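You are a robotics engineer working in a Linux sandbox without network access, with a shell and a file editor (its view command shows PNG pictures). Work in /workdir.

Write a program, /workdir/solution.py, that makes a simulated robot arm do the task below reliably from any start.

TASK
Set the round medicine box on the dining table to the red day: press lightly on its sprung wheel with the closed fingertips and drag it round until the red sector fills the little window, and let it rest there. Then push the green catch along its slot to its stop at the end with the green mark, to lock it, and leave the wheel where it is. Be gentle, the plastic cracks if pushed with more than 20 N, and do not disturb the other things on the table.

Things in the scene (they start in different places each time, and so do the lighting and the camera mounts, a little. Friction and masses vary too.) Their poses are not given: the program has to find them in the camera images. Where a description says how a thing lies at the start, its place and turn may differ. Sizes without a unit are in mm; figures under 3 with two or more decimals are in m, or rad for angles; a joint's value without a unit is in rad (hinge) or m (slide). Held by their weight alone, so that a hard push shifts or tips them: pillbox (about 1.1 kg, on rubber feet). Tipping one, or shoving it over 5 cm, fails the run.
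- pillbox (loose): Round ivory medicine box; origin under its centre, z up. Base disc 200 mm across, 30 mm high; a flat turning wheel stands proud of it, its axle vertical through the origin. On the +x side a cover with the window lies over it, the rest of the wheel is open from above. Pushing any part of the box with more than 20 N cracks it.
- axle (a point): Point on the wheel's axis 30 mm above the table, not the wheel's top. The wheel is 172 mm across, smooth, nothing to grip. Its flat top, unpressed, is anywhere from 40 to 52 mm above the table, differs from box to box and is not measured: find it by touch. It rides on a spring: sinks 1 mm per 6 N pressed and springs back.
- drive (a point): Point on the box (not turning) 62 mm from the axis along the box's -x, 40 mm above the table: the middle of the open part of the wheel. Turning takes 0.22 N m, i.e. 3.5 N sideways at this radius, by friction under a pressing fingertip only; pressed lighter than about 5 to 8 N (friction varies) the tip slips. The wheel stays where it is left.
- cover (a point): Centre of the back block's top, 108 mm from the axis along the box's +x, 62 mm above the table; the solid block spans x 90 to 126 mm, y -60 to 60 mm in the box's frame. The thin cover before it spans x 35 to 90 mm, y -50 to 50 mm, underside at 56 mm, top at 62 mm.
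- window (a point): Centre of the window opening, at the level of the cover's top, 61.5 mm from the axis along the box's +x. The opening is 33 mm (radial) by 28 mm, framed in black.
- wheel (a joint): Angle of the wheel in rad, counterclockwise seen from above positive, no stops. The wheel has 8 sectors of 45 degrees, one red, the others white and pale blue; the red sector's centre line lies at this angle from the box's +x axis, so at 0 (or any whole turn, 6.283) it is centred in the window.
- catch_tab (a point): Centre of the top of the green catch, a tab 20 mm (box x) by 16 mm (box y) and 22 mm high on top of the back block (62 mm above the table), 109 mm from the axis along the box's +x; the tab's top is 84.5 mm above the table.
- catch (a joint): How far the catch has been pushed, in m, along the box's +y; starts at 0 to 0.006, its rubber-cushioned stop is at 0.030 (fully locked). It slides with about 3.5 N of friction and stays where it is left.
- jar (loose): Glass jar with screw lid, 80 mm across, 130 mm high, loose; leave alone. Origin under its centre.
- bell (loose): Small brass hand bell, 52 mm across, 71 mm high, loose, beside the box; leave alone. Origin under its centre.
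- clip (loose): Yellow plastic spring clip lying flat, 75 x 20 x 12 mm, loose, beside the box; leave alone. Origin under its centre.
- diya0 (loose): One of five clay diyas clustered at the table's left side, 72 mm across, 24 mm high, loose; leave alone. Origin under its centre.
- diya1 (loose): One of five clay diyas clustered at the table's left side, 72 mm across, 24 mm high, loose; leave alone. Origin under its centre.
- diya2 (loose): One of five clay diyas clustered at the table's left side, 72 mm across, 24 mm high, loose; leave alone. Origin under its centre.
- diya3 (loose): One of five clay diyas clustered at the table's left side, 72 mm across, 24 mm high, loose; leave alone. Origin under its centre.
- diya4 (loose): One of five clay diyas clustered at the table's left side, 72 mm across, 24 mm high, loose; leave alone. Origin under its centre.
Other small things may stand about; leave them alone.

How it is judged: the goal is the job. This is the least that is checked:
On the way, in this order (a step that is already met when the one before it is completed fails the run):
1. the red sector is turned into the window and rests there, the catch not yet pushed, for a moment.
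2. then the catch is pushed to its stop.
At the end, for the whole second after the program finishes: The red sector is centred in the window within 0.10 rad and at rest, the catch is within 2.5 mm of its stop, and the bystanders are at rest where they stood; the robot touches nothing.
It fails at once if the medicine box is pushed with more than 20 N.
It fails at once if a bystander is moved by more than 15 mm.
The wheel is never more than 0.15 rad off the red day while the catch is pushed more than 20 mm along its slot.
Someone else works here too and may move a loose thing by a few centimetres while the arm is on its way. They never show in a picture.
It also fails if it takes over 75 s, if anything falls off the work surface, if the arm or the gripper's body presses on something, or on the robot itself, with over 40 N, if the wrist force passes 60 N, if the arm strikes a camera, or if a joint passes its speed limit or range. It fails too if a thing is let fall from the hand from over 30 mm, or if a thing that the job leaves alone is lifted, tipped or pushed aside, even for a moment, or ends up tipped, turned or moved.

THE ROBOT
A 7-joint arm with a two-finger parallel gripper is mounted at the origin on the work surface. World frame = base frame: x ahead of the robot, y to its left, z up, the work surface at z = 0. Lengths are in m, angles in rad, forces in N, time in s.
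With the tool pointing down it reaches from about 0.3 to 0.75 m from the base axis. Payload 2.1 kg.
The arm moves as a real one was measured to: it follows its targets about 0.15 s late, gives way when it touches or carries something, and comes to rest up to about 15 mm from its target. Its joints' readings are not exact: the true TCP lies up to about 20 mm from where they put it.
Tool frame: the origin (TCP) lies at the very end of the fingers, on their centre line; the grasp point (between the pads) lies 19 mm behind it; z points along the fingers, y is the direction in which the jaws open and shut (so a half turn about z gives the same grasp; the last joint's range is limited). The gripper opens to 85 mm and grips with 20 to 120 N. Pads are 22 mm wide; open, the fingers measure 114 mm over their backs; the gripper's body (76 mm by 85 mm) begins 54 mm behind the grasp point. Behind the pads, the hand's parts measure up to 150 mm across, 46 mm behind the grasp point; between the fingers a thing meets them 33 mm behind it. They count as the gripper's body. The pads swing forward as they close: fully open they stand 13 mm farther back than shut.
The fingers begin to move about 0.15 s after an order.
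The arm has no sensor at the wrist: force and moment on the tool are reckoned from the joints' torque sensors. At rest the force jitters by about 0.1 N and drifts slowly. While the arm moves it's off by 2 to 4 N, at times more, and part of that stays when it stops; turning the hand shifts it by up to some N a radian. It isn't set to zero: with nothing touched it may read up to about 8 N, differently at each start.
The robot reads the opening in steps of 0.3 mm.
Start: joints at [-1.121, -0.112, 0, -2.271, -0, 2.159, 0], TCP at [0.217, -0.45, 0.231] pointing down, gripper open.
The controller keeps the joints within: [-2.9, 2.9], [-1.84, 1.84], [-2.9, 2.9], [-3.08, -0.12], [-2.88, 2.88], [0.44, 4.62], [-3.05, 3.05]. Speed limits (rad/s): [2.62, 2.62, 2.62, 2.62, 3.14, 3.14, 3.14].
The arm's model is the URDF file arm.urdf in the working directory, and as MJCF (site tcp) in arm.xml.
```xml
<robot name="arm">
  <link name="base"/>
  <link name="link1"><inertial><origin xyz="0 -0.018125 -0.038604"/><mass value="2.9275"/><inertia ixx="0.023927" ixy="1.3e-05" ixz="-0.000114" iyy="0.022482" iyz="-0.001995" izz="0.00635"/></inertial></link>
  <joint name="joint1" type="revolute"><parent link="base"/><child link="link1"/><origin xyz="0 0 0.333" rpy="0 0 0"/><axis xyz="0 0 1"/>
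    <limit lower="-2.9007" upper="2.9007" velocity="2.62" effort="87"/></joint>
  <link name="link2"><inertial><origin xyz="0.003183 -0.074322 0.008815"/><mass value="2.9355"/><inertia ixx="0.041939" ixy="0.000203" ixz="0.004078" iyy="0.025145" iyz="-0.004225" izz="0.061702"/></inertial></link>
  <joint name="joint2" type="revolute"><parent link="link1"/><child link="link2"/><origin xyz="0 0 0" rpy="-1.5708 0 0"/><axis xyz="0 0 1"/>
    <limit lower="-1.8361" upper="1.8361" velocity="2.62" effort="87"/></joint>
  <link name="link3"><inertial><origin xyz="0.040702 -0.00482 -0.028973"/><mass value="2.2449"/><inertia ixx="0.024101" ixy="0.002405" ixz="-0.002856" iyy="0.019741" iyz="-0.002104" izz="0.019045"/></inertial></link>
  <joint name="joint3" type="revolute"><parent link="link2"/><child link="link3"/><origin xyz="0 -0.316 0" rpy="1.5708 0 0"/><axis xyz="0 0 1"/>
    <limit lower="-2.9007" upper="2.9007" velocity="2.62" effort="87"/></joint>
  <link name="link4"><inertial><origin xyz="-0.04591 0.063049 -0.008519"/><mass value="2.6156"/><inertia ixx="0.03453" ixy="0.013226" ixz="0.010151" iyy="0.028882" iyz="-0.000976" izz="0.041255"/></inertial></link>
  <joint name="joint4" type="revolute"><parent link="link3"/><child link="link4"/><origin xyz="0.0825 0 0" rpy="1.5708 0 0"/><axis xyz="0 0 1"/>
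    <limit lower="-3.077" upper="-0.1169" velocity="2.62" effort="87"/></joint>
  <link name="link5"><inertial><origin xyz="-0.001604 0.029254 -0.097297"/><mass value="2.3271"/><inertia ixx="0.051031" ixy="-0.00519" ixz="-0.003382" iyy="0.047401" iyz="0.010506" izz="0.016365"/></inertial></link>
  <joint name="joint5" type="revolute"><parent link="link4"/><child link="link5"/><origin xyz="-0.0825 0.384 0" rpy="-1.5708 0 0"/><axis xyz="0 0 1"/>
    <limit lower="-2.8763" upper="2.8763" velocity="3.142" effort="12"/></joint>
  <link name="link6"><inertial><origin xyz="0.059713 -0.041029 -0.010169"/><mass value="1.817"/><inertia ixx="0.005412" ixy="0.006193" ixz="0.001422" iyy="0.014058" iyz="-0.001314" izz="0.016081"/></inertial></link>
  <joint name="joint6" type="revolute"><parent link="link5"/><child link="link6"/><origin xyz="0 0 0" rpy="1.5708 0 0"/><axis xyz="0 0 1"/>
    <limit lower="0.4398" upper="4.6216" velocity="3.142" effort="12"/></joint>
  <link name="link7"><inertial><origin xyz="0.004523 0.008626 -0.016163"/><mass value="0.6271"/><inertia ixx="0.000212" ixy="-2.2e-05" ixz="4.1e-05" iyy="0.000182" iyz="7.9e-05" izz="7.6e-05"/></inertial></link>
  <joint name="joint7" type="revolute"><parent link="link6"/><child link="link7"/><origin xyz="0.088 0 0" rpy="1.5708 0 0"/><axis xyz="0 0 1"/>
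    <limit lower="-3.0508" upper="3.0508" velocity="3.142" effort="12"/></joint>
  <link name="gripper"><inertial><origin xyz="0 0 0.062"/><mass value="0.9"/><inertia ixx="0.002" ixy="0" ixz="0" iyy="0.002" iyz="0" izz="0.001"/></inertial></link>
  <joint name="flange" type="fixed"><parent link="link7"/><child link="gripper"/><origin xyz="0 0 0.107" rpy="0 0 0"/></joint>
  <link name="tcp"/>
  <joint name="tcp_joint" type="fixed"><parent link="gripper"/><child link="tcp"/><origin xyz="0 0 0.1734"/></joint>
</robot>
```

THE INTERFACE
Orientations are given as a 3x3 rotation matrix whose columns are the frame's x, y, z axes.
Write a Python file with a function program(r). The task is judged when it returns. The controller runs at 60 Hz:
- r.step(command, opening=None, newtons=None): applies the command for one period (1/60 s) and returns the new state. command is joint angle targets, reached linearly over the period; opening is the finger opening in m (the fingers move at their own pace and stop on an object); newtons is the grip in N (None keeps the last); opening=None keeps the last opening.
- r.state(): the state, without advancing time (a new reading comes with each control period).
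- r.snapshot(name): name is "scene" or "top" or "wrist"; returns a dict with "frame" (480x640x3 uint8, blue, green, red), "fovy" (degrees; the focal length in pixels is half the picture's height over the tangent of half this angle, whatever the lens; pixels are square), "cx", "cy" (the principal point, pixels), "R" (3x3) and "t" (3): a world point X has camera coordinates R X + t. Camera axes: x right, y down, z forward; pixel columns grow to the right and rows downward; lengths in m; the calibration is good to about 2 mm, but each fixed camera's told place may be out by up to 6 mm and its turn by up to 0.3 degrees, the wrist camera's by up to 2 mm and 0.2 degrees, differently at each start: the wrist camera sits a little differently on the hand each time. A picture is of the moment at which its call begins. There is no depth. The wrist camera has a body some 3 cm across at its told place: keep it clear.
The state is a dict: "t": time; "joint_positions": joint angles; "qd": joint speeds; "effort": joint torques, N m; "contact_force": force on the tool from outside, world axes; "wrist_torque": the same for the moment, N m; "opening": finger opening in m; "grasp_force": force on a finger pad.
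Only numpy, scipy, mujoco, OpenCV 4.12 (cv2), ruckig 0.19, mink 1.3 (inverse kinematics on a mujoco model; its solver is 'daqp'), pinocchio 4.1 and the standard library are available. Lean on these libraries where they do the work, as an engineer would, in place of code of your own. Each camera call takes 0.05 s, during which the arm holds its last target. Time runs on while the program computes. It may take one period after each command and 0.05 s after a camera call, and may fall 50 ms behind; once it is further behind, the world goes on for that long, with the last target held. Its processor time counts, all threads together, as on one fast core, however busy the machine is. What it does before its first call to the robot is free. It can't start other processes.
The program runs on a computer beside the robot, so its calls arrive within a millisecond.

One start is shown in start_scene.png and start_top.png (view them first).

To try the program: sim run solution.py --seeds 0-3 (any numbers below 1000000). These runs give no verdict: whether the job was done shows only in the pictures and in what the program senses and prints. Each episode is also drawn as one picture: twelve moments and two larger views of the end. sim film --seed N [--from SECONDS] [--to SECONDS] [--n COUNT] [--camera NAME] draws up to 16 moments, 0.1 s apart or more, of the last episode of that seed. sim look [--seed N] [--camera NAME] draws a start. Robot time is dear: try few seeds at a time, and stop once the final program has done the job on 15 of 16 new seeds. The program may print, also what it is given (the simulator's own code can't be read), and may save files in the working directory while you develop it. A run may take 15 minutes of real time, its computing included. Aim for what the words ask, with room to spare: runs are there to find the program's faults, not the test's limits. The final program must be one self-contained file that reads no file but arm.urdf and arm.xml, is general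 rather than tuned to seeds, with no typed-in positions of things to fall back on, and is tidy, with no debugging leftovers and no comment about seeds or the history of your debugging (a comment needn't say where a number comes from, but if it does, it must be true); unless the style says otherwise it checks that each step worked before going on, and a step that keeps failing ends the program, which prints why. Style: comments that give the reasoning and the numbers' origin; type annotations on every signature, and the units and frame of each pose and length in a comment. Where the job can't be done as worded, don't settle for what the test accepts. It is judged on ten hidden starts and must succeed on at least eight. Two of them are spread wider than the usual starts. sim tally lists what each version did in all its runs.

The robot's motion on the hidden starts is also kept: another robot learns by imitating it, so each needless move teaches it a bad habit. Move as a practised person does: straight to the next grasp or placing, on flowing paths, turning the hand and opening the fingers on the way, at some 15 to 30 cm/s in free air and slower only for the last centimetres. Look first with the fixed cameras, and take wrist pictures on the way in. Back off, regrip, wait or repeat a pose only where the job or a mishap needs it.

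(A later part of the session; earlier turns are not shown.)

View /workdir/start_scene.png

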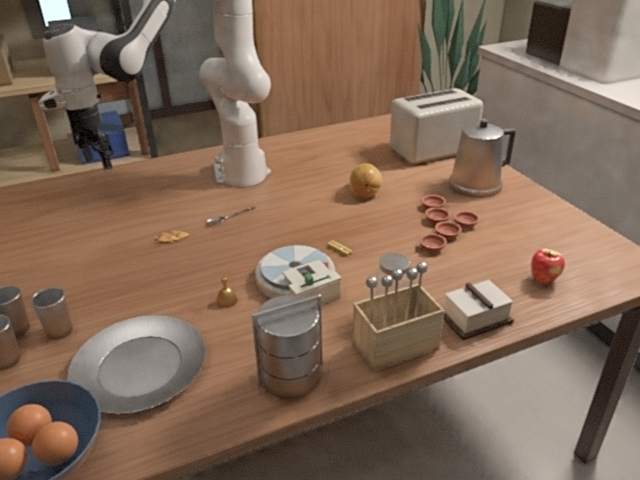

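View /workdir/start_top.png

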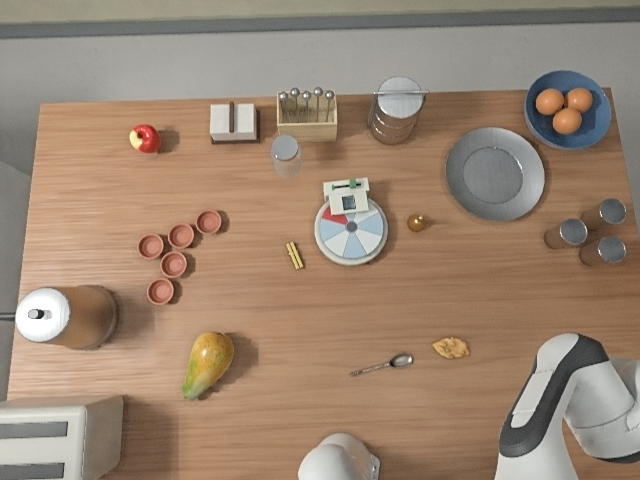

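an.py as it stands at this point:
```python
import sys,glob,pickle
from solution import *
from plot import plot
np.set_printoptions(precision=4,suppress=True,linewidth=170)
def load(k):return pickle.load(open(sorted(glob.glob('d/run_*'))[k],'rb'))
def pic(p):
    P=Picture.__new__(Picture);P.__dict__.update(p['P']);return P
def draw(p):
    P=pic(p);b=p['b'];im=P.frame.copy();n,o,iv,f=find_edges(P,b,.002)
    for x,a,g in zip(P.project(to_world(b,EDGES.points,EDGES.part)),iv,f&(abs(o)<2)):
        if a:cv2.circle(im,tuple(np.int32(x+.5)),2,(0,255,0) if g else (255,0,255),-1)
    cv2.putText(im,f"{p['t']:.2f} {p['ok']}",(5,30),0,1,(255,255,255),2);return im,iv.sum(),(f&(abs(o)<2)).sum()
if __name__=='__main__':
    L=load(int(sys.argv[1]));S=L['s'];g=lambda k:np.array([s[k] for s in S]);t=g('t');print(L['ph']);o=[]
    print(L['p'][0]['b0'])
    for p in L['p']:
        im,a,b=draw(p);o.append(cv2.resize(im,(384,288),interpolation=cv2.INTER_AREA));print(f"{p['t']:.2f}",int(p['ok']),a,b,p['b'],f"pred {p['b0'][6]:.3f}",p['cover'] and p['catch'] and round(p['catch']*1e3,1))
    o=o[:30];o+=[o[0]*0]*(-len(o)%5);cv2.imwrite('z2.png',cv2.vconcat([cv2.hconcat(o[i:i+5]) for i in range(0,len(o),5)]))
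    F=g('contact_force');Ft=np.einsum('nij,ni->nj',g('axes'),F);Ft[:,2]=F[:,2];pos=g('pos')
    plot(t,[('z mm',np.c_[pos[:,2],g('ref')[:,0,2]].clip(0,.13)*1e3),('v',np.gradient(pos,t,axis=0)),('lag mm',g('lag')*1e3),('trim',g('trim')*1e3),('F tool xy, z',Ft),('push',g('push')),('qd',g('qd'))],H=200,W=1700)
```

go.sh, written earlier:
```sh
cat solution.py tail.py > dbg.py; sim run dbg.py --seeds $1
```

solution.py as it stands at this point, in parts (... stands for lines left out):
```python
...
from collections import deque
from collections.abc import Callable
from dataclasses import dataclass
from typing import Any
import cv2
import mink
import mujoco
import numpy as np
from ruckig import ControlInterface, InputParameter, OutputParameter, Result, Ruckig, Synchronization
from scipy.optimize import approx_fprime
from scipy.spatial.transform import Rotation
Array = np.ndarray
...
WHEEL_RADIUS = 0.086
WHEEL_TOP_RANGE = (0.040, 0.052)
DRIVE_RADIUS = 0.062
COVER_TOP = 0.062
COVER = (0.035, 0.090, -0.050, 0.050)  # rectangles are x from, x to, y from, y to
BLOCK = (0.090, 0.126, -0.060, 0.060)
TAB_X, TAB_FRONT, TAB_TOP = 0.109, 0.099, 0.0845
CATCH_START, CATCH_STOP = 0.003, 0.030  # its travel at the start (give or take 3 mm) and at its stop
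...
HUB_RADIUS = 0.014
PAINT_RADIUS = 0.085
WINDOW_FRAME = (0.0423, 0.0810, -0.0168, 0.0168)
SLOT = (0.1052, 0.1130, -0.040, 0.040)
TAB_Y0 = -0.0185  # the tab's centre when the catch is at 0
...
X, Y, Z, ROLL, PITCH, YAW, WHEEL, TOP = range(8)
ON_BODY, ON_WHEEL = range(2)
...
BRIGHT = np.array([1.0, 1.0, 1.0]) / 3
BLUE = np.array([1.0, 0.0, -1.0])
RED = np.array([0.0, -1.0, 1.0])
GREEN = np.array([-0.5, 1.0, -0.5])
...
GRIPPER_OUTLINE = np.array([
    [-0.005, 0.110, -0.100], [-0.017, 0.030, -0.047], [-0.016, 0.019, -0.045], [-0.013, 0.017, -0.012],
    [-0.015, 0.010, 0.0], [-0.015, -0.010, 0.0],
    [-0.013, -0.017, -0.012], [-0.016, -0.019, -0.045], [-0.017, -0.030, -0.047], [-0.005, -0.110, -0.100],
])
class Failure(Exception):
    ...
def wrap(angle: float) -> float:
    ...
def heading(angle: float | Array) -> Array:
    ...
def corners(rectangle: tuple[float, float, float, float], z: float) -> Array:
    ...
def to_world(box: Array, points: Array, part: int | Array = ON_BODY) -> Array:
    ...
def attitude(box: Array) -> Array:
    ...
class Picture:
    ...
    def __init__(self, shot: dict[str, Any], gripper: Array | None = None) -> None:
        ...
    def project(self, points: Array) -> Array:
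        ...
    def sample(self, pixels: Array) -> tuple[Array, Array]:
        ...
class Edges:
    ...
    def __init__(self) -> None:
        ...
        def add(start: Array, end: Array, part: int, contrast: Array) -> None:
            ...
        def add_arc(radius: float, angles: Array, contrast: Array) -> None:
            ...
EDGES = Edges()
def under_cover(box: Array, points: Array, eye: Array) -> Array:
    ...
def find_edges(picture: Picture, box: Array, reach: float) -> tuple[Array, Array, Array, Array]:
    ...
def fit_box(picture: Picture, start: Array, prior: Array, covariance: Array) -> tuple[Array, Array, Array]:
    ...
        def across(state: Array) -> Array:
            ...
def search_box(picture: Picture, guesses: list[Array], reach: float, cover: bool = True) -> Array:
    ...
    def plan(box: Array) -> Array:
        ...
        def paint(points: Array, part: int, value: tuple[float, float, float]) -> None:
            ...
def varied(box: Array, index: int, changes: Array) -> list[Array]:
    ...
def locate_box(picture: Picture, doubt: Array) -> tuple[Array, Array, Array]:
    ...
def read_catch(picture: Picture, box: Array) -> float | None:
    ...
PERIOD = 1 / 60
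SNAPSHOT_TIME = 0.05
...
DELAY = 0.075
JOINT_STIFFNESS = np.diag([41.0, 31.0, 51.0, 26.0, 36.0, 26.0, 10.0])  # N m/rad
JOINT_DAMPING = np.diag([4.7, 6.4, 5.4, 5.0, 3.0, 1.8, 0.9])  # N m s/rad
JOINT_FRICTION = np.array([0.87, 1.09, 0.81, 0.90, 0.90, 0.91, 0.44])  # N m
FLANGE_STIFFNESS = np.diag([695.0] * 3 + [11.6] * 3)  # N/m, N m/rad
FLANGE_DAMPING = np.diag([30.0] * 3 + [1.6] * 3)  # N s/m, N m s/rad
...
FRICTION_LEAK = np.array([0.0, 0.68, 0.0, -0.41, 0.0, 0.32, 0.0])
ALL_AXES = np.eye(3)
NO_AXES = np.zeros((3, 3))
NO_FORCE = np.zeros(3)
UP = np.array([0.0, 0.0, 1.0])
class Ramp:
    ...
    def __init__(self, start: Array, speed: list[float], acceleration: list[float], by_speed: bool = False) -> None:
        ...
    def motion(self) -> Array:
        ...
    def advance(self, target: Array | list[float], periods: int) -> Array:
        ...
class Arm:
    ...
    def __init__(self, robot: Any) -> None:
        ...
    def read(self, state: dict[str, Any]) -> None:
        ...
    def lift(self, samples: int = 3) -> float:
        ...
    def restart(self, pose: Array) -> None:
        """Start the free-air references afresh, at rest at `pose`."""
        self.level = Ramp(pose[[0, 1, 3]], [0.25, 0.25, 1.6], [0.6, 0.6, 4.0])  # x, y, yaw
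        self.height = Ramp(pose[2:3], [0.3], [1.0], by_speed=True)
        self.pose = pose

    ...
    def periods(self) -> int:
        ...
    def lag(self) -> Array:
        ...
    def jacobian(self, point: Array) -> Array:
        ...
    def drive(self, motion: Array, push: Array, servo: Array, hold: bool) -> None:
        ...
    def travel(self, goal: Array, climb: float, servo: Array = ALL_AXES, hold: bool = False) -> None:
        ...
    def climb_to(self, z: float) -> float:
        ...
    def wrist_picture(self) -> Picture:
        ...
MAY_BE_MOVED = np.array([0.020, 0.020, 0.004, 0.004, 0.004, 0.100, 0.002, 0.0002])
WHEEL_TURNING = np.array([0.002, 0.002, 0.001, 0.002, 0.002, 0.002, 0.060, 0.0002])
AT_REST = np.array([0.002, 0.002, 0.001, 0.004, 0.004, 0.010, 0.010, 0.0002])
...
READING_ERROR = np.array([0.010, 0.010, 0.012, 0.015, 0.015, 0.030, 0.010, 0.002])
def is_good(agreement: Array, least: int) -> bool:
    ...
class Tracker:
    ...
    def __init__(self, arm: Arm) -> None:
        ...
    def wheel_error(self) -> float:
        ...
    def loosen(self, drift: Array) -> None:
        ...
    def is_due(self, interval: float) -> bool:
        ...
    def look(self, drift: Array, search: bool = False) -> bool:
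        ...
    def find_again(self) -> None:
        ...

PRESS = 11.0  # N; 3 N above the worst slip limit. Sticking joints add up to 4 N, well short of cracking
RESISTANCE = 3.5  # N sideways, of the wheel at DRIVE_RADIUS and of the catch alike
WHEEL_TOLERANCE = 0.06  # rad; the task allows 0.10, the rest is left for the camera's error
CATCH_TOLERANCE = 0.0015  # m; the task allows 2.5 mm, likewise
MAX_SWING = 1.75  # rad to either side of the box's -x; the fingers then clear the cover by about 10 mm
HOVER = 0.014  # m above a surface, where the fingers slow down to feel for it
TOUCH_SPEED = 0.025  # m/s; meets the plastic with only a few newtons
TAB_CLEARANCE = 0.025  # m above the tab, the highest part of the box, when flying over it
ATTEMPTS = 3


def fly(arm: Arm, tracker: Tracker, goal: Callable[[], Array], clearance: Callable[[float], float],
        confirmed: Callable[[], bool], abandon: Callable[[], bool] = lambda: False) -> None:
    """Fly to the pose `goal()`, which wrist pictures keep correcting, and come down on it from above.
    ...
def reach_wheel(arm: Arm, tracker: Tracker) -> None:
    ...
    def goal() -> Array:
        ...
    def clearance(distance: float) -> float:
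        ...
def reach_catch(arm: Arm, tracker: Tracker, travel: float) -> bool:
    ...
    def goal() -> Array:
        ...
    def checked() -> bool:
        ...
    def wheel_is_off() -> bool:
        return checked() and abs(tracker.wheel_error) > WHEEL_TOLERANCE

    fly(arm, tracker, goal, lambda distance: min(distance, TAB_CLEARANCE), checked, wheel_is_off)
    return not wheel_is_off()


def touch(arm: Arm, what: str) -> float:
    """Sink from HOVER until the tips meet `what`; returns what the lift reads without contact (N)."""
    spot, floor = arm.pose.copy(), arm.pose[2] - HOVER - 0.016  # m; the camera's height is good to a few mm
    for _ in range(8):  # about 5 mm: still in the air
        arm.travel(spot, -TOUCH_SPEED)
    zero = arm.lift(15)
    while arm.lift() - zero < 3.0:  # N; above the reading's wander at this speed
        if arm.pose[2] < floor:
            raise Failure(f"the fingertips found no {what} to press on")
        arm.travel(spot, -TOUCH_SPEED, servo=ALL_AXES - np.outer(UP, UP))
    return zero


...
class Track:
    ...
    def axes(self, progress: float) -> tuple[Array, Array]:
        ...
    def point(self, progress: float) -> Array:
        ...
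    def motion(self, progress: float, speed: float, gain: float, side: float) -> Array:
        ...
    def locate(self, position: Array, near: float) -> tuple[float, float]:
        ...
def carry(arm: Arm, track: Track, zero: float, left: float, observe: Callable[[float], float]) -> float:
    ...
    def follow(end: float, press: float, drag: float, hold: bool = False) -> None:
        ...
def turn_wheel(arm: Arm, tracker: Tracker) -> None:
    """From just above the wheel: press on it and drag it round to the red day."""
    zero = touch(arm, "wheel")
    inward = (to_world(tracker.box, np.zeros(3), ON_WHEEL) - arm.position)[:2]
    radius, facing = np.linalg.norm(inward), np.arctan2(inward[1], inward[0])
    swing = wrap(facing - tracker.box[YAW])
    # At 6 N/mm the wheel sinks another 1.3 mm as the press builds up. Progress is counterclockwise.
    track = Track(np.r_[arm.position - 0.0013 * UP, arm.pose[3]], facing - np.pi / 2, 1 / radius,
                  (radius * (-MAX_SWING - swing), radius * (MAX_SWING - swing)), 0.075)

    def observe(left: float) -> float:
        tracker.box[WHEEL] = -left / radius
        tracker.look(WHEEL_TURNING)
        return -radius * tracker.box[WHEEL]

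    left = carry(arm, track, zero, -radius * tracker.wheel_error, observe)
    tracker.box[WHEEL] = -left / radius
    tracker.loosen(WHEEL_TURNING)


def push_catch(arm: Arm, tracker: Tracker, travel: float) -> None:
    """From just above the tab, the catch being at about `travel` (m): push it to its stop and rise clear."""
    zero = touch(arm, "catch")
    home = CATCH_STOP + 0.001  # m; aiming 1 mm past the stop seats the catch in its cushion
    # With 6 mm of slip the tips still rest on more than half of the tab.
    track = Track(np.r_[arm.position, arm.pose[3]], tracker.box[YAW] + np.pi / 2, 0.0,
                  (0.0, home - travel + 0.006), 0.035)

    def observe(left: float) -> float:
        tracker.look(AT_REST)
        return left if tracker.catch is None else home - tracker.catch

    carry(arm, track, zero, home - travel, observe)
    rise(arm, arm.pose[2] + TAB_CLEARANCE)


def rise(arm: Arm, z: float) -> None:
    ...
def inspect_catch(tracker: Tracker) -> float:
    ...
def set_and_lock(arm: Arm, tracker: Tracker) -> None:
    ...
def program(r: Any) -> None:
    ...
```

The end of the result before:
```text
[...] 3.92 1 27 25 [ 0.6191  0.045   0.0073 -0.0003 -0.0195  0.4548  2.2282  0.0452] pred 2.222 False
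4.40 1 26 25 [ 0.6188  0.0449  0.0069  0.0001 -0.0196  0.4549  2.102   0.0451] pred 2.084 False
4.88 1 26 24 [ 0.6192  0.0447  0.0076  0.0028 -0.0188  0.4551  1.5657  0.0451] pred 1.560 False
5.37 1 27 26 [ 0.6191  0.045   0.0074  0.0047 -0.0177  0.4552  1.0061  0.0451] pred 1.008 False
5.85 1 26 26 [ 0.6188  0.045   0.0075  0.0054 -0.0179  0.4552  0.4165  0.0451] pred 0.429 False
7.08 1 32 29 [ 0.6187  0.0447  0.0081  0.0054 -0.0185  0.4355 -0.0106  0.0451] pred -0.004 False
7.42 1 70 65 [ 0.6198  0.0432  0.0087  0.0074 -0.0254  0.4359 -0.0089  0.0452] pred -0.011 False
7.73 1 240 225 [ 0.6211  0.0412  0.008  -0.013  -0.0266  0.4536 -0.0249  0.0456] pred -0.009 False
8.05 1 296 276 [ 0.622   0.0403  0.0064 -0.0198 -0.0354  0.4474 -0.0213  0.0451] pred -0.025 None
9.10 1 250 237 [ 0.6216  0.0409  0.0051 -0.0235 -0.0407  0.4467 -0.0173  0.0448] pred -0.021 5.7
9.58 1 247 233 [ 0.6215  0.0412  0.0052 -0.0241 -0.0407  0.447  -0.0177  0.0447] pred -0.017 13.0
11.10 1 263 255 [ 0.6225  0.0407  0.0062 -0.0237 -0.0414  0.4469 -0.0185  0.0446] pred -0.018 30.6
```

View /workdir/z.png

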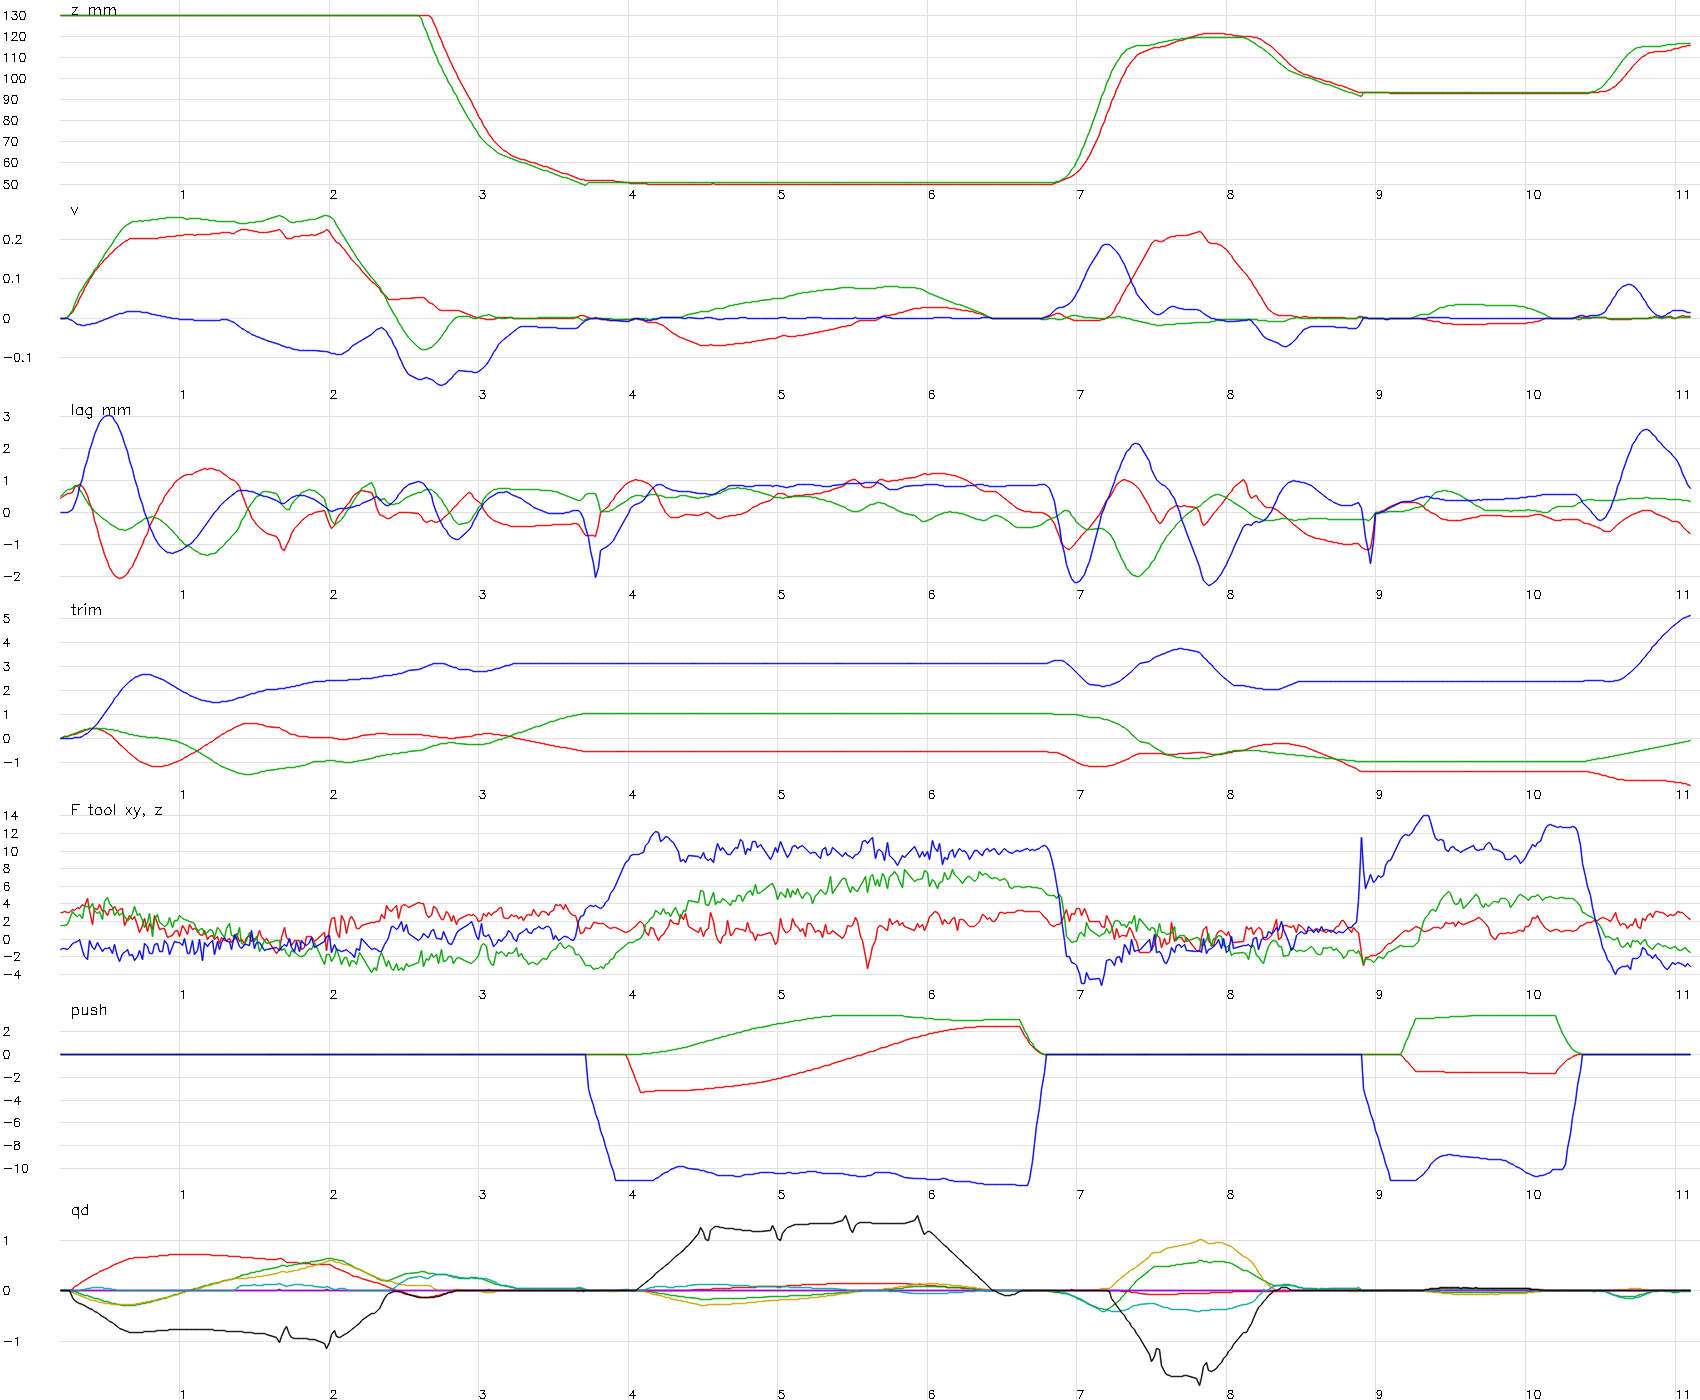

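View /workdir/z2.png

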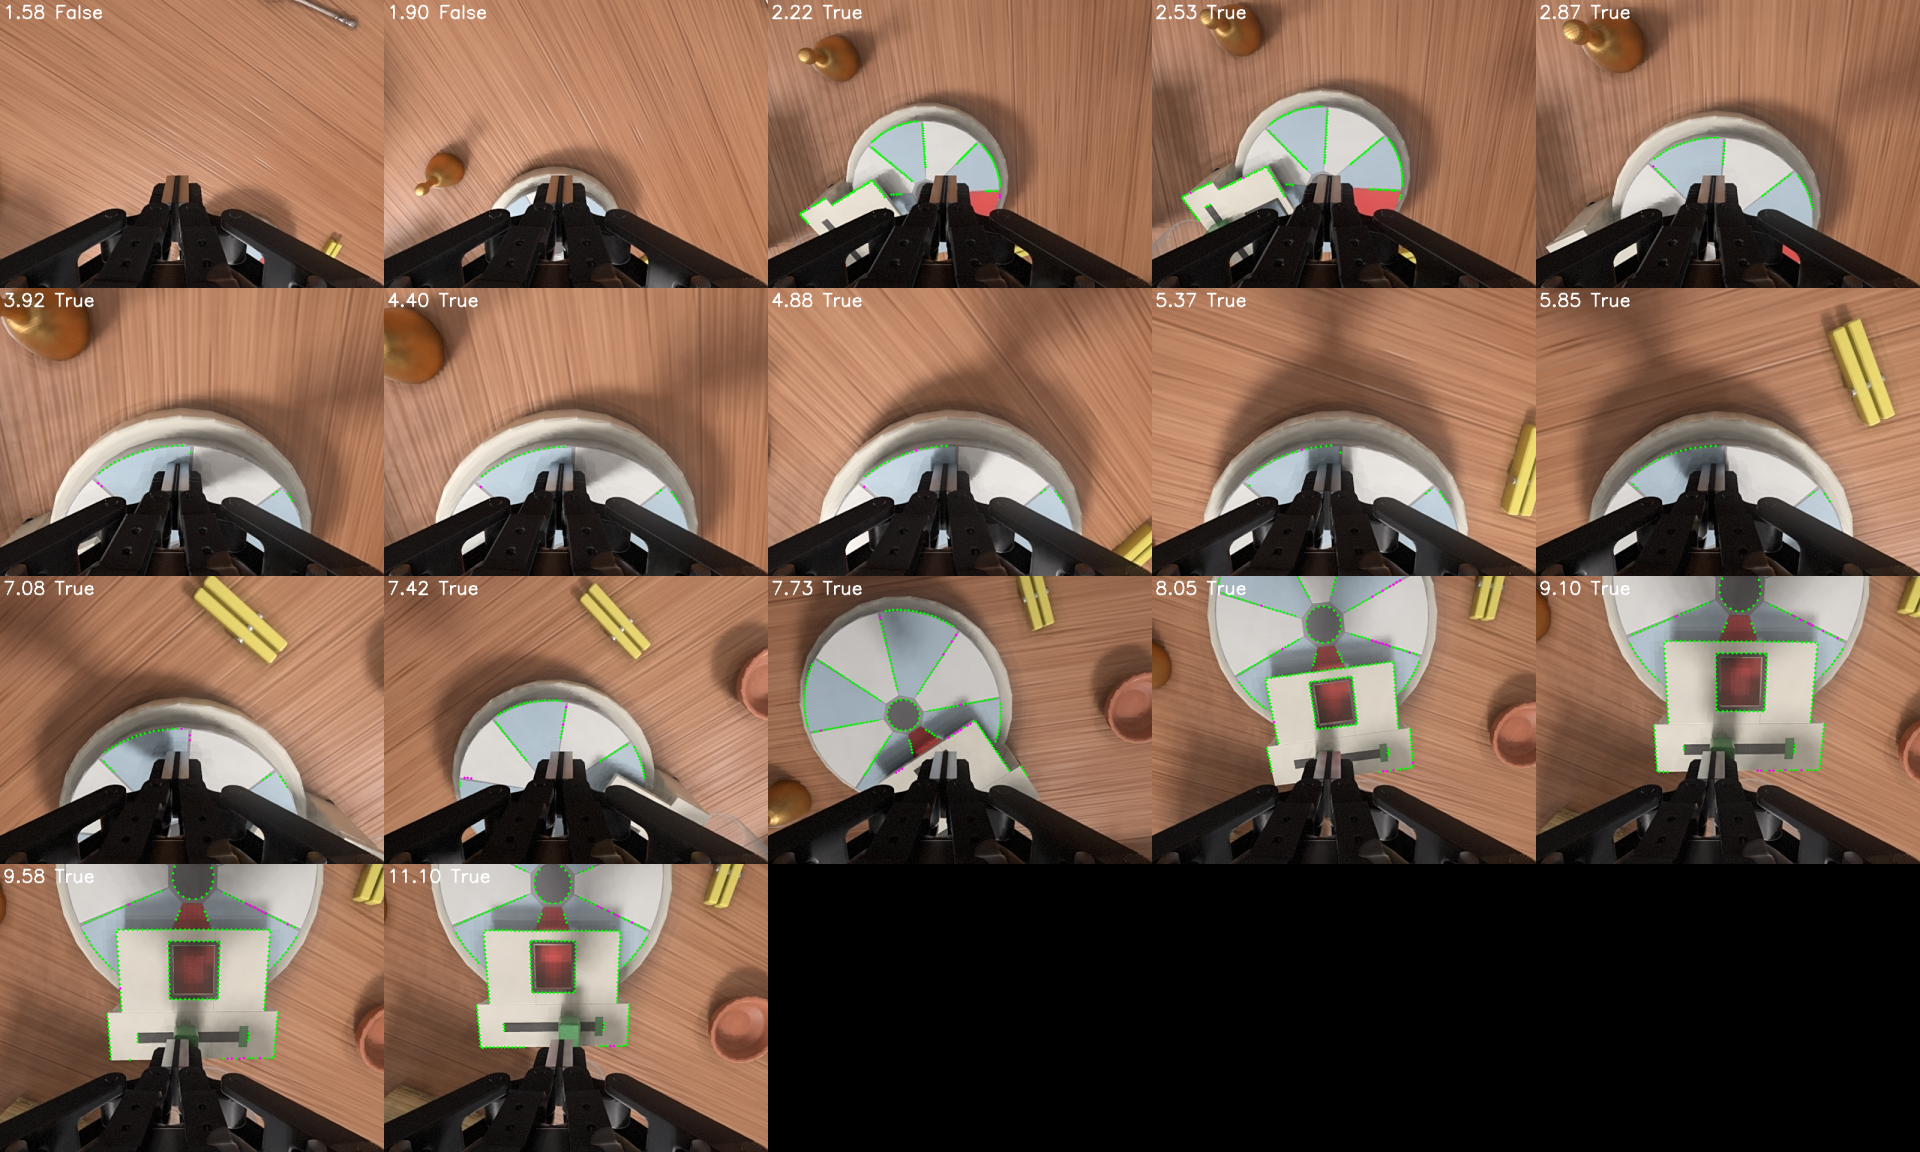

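```bash
cd /workdir; python - <<'E'
s=open('solution.py').read()
def rep(a,b):
    global s
    assert s.count(a)==1,a
    s=s.replace(a,b)
rep("[0.25, 0.25, 1.6]","[0.21, 0.21, 1.6]")
rep("TOUCH_SPEED = 0.025  # m/s; meets the plastic with only a few newtons\n","FEEL_SPEED = 0.028  # m/s from there on\n")
rep('''def touch(arm: Arm, what: str) -> float:
    """Sink from HOVER until the tips meet `what`; returns what the lift reads without contact (N)."""
    spot, floor = arm.pose.copy(), arm.pose[2] - HOVER - 0.016  # m; the camera's height is good to a few mm
    for _ in range(8):  # about 5 mm: still in the air
        arm.travel(spot, -TOUCH_SPEED)''','''def touch(arm: Arm, what: str, speed: float) -> float:
    """Sink from HOVER until the tips meet `what` at `speed` (m/s); returns the lift's reading in the air (N)."""
    spot, floor = arm.pose.copy(), arm.pose[2] - HOVER - 0.016  # m; the camera's height is good to a few mm
    for _ in range(11):  # about 6 mm: still in the air
        arm.travel(spot, -FEEL_SPEED)''')
rep("arm.travel(spot, -TOUCH_SPEED, servo","arm.travel(spot, -speed, servo")
rep('touch(arm, "wheel")','touch(arm, "wheel", 0.025)  # its spring takes the bump')
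rep('touch(arm, "catch")','touch(arm, "catch", 0.014)  # it is rigid: at 25 mm/s the bump reads over 10 N')
open('solution.py','w').write(s)
E
cat > summ.py <<'E'
from an import *
fs=sorted(glob.glob('d/run_*'))
for k in range(-int(sys.argv[1]),0):
    L=load(k);S=L['s'];P=L['p'];ph=L['ph'];t=np.array([s['t'] for s in S]);at=lambda x:S[min(np.searchsorted(t,x),len(S)-1)]
    good=[p for p in P if p['ok']];print(k,fs[k][-9:],'top',P[0]['b0'][[0,1,5,6]],'fails',[round(p['t'],1) for p in P if not p['ok']],'T',round(t[-1],1))
    print('   jumps',[(round(p['t'],1),*[float(x) for x in ((p['b']-p['b0'])[[0,1,2,5]]*1e3).round()]) for p in good if np.linalg.norm((p['b']-p['b0'])[:2])>.005])
    for i,(n,t0,z0) in enumerate(ph):
        if n!='carry':continue
        t1=ph[i+1][1] if i+1<len(ph) else t[-1];b=[p for p in good if p['t']<t0][-1]['b'];loc=(at(t0)['pos']-b[:3])@attitude(b);tab=loc[0]>.08
        F=np.array([s['contact_force'][2] for s in S if t0-.05<s['t']<t1-.2])-z0;Fs=np.convolve(F,np.ones(4)/4,'valid')[22:];ins=[p for p in good if t0<p['t']<t1];aft=[p for p in good if p['t']>t1 and p['cover']]
        print('   ','tab' if tab else 'whl','dz %.1f'%((loc[2]-(TAB_TOP if tab else b[TOP]))*1e3),'xy',(loc[:2]*1e3).round(),'bump %.1f N %.1f..%.1f'%(F[:8].max(),Fs.min(),Fs.max()),
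          ('catch',[p['catch'] and round(p['catch']*1e3,1) for p in ins+aft[:1]],'slip',[round(float(((p['pos']-p['b'][:3])@attitude(p['b']))[1]-TAB_Y0-p['catch'])*1e3,1) for p in ins+aft[:1] if p['catch']],'boxmove',((aft[0]['b']-ins[0]['b'])[[0,1,4,5]]*1e3).round(1)) if tab and ins and aft else ('corr',[round(float(p['b'][6]-p['b0'][6]),3) for p in ins]))
    q=np.array([s['joint_positions'] for s in S]);print('    q7',q[:,6].min().round(2),q[:,6].max().round(2),'q4max',q[:,3].max().round(2),'vmax',np.linalg.norm(np.gradient(np.array([s['pos'] for s in S]),t,axis=0),axis=1).max().round(2))
E
sh go.sh 2-7 | grep -v drawn; python summ.py 6
```

```text
seed 2: ran (12.87 s, 0.11 s of it while the program computed)
  peaks (forces smoothed over 0.04 s; joint_speed as a share of its limit): {'wrist_N': 13.37, 'joint_speed': 0.59}
  printed:
    locked: wheel +0.008 rad from the red day, catch at 31.0 mm
    d/run_1799226750.28.pk [('reach_wheel', 0.16), ('touch', 3.38), ('carry', 3.88), ('reach_catch', 7.08), ('touch', 8.78), ('carry', 9.21), ('rise', 10.81)]
seed 3: ran (11.53 s, 0.15 s of it while the program computed)
  peaks (forces smoothed over 0.04 s; joint_speed as a share of its limit): {'wrist_N': 15.04, 'joint_speed': 0.48}
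  printed:
    locked: wheel +0.038 rad from the red day, catch at 30.1 mm
    d/run_1799226740.19.pk [('reach_wheel', 0.15), ('touch', 2.58), ('carry', 3.13), ('reach_catch', 5.13), ('touch', 6.7), ('carry', 7.43), ('rise', 9.42)]
seed 4: ran (12.34 s, 0.26 s of it while the program computed)
  peaks (forces smoothed over 0.04 s; joint_speed as a share of its limit): {'wrist_N': 13.69, 'joint_speed': 0.57}
  printed:
    locked: wheel +0.009 rad from the red day, catch at 30.7 mm
    d/run_1799226744.04.pk [('reach_wheel', 0.26), ('touch', 2.98), ('carry', 3.49), ('reach_catch', 6.71), ('touch', 8.44), ('carry', 8.79), ('rise', 10.28)]
seed 5: ran (15.46 s, 0.19 s of it while the program computed)
  peaks (forces smoothed over 0.04 s; joint_speed as a share of its limit): {'wrist_N': 14.61, 'joint_speed': 0.44}
  printed:
    the wheel is +0.066 rad off the red day
    locked: wheel +0.034 rad from the red day, catch at 29.9 mm
    d/run_1799226750.81.pk [('reach_wheel', 0.14), ('touch', 2.58), ('carry', 3.08), ('reach_catch', 4.88), ('reach_wheel', 6.16), ('touch', 7.92), ('carry', 8.51), ('reach_catch', 9.38), ('touch', 11.04), ('carry', 11.36), ('rise', 13.34)]
seed 6: ran (11.12 s, 0.17 s of it while the program computed)
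  peaks (forces smoothed over 0.04 s; joint_speed as a share of its limit): {'wrist_N': 15.24, 'joint_speed': 0.44}
  printed:
    locked: wheel +0.001 rad from the red day, catch at 30.6 mm
    d/run_1799226763.02.pk [('reach_wheel', 0.22), ('touch', 3.0), ('carry', 3.55), ('reach_catch', 5.25), ('touch', 6.77), ('carry', 7.53), ('rise', 9.05)]
seed 7: ran (12.84 s, 0.19 s of it while the program computed)
  peaks (forces smoothed over 0.04 s; joint_speed as a share of its limit): {'wrist_N': 13.22, 'joint_speed': 0.67}
  printed:
    locked: wheel -0.031 rad from the red day, catch at 30.7 mm
    d/run_1799226770.01.pk [('reach_wheel', 0.24), ('touch', 3.48), ('carry', 4.06), ('reach_catch', 6.89), ('touch', 8.51), ('carry', 9.14), ('rise', 10.78)]
6 run
-6 740.19.pk top [ 0.53   -0.0566  0.4366  1.1471] fails [1.5, 3.8] T 10.1
   jumps [(1.2, 4.0, -19.0, -3.0, -19.0), (1.9, 5.0, 6.0, 3.0, 25.0)]
    whl dz -1.5 xy [-52. -35.] bump 6.8 N 9.9..14.9 ('corr', [-0.001, 0.031])
    tab dz -1.0 xy [110. -16.] bump 6.4 N 9.2..13.4 ('catch', [2.6, 11.9, 30.1], 'slip', [-1.0, -0.7, 1.5], 'boxmove', array([ 0.9, -0. ,  1.4,  0.6]))
    q7 -1.25 0.05 q4max -1.83 vmax 0.32
-5 744.04.pk top [ 0.5187 -0.1154 -0.7918  3.6561] fails [] T 11.0
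   jumps [(1.6, 14.0, -18.0, -0.0, -10.0)]
    whl dz 1.2 xy [-15.  60.] bump 6.8 N 9.6..12.6 ('corr', [0.006, -0.032, -0.002, 0.004, 0.006])
    tab dz 1.7 xy [110. -15.] bump 9.2 N 9.6..13.4 ('catch', [5.4, 13.2, 30.7], 'slip', [-2.0, -1.9, -1.3], 'boxmove', array([ 0.6, -0.6, -0.7, -0.3]))
    q7 -0.85 1.98 q4max -1.82 vmax 0.31
-4 750.28.pk top [ 0.542  -0.001  -0.2537 -2.6584] fails [] T 11.5
   jumps [(2.0, 7.0, -16.0, -0.0, -7.0)]
    whl dz -0.2 xy [-14.  60.] bump 7.1 N 9.0..13.2 ('corr', [-0.0, -0.021, 0.018, 0.023, 0.0])
    tab dz 0.9 xy [110. -16.] bump 6.5 N 9.4..12.4 ('catch', [1.8, 10.5, 31.0], 'slip', [0.4, 0.4, 0.9], 'boxmove', array([ 0.8, -0.1,  0.1, -0.5]))
    q7 -1.19 1.67 q4max -1.78 vmax 0.28
-3 750.81.pk top [ 0.4785 -0.0949 -0.1001  0.9503] fails [1.4, 3.8] T 14.1
   jumps [(1.1, 3.0, -20.0, -1.0, -0.0), (1.7, 6.0, 5.0, 1.0, 1.0)]
    whl dz -0.3 xy [-56. -28.] bump 7.2 N 10.1..13.5 ('corr', [-0.007])
    whl dz -1.1 xy [-62.  -2.] bump 9.1 N 11.2..12.5 ('corr', [-0.002])
    tab dz 1.0 xy [110. -16.] bump 8.5 N 10.5..14.0 ('catch', [2.2, 9.9, 29.9], 'slip', [-0.1, -0.0, 1.1], 'boxmove', array([ 0.7, -0.2,  0.7,  0.3]))
    q7 -0.68 0.41 q4max -1.98 vmax 0.28
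-2 763.02.pk top [ 0.5982 -0.0864 -0.5246 -0.753 ] fails [] T 9.8
   jumps [(1.6, 10.0, -17.0, 4.0, -8.0)]
    whl dz -1.4 xy [-57.  23.] bump 6.9 N 9.8..13.8 ('corr', [-0.0, -0.024])
    tab dz -1.9 xy [109. -15.] bump 6.7 N 10.0..12.7 ('catch', [4.6, 12.4, 30.6], 'slip', [-2.0, -2.0, -1.6], 'boxmove', array([ 0.7, -0.4,  0.2, -1.3]))
    q7 -0.03 0.83 q4max -1.44 vmax 0.32
-1 770.01.pk top [ 0.5675  0.0972 -0.5014  2.1605] fails [] T 11.5
   jumps [(2.0, 15.0, -13.0, 3.0, -5.0)]
    whl dz -0.8 xy [-29. -55.] bump 8.1 N 9.8..14.0 ('corr', [0.001, 0.022, 0.002, -0.008])
    tab dz 0.0 xy [109. -15.] bump 5.9 N 9.0..12.4 ('catch', [0.8, 8.2, 30.7], 'slip', [2.2, 2.4, 2.6], 'boxmove', array([ 0.8, -0.2,  2. , -1. ]))
    q7 -0.47 1.87 q4max -1.65 vmax 0.28
```

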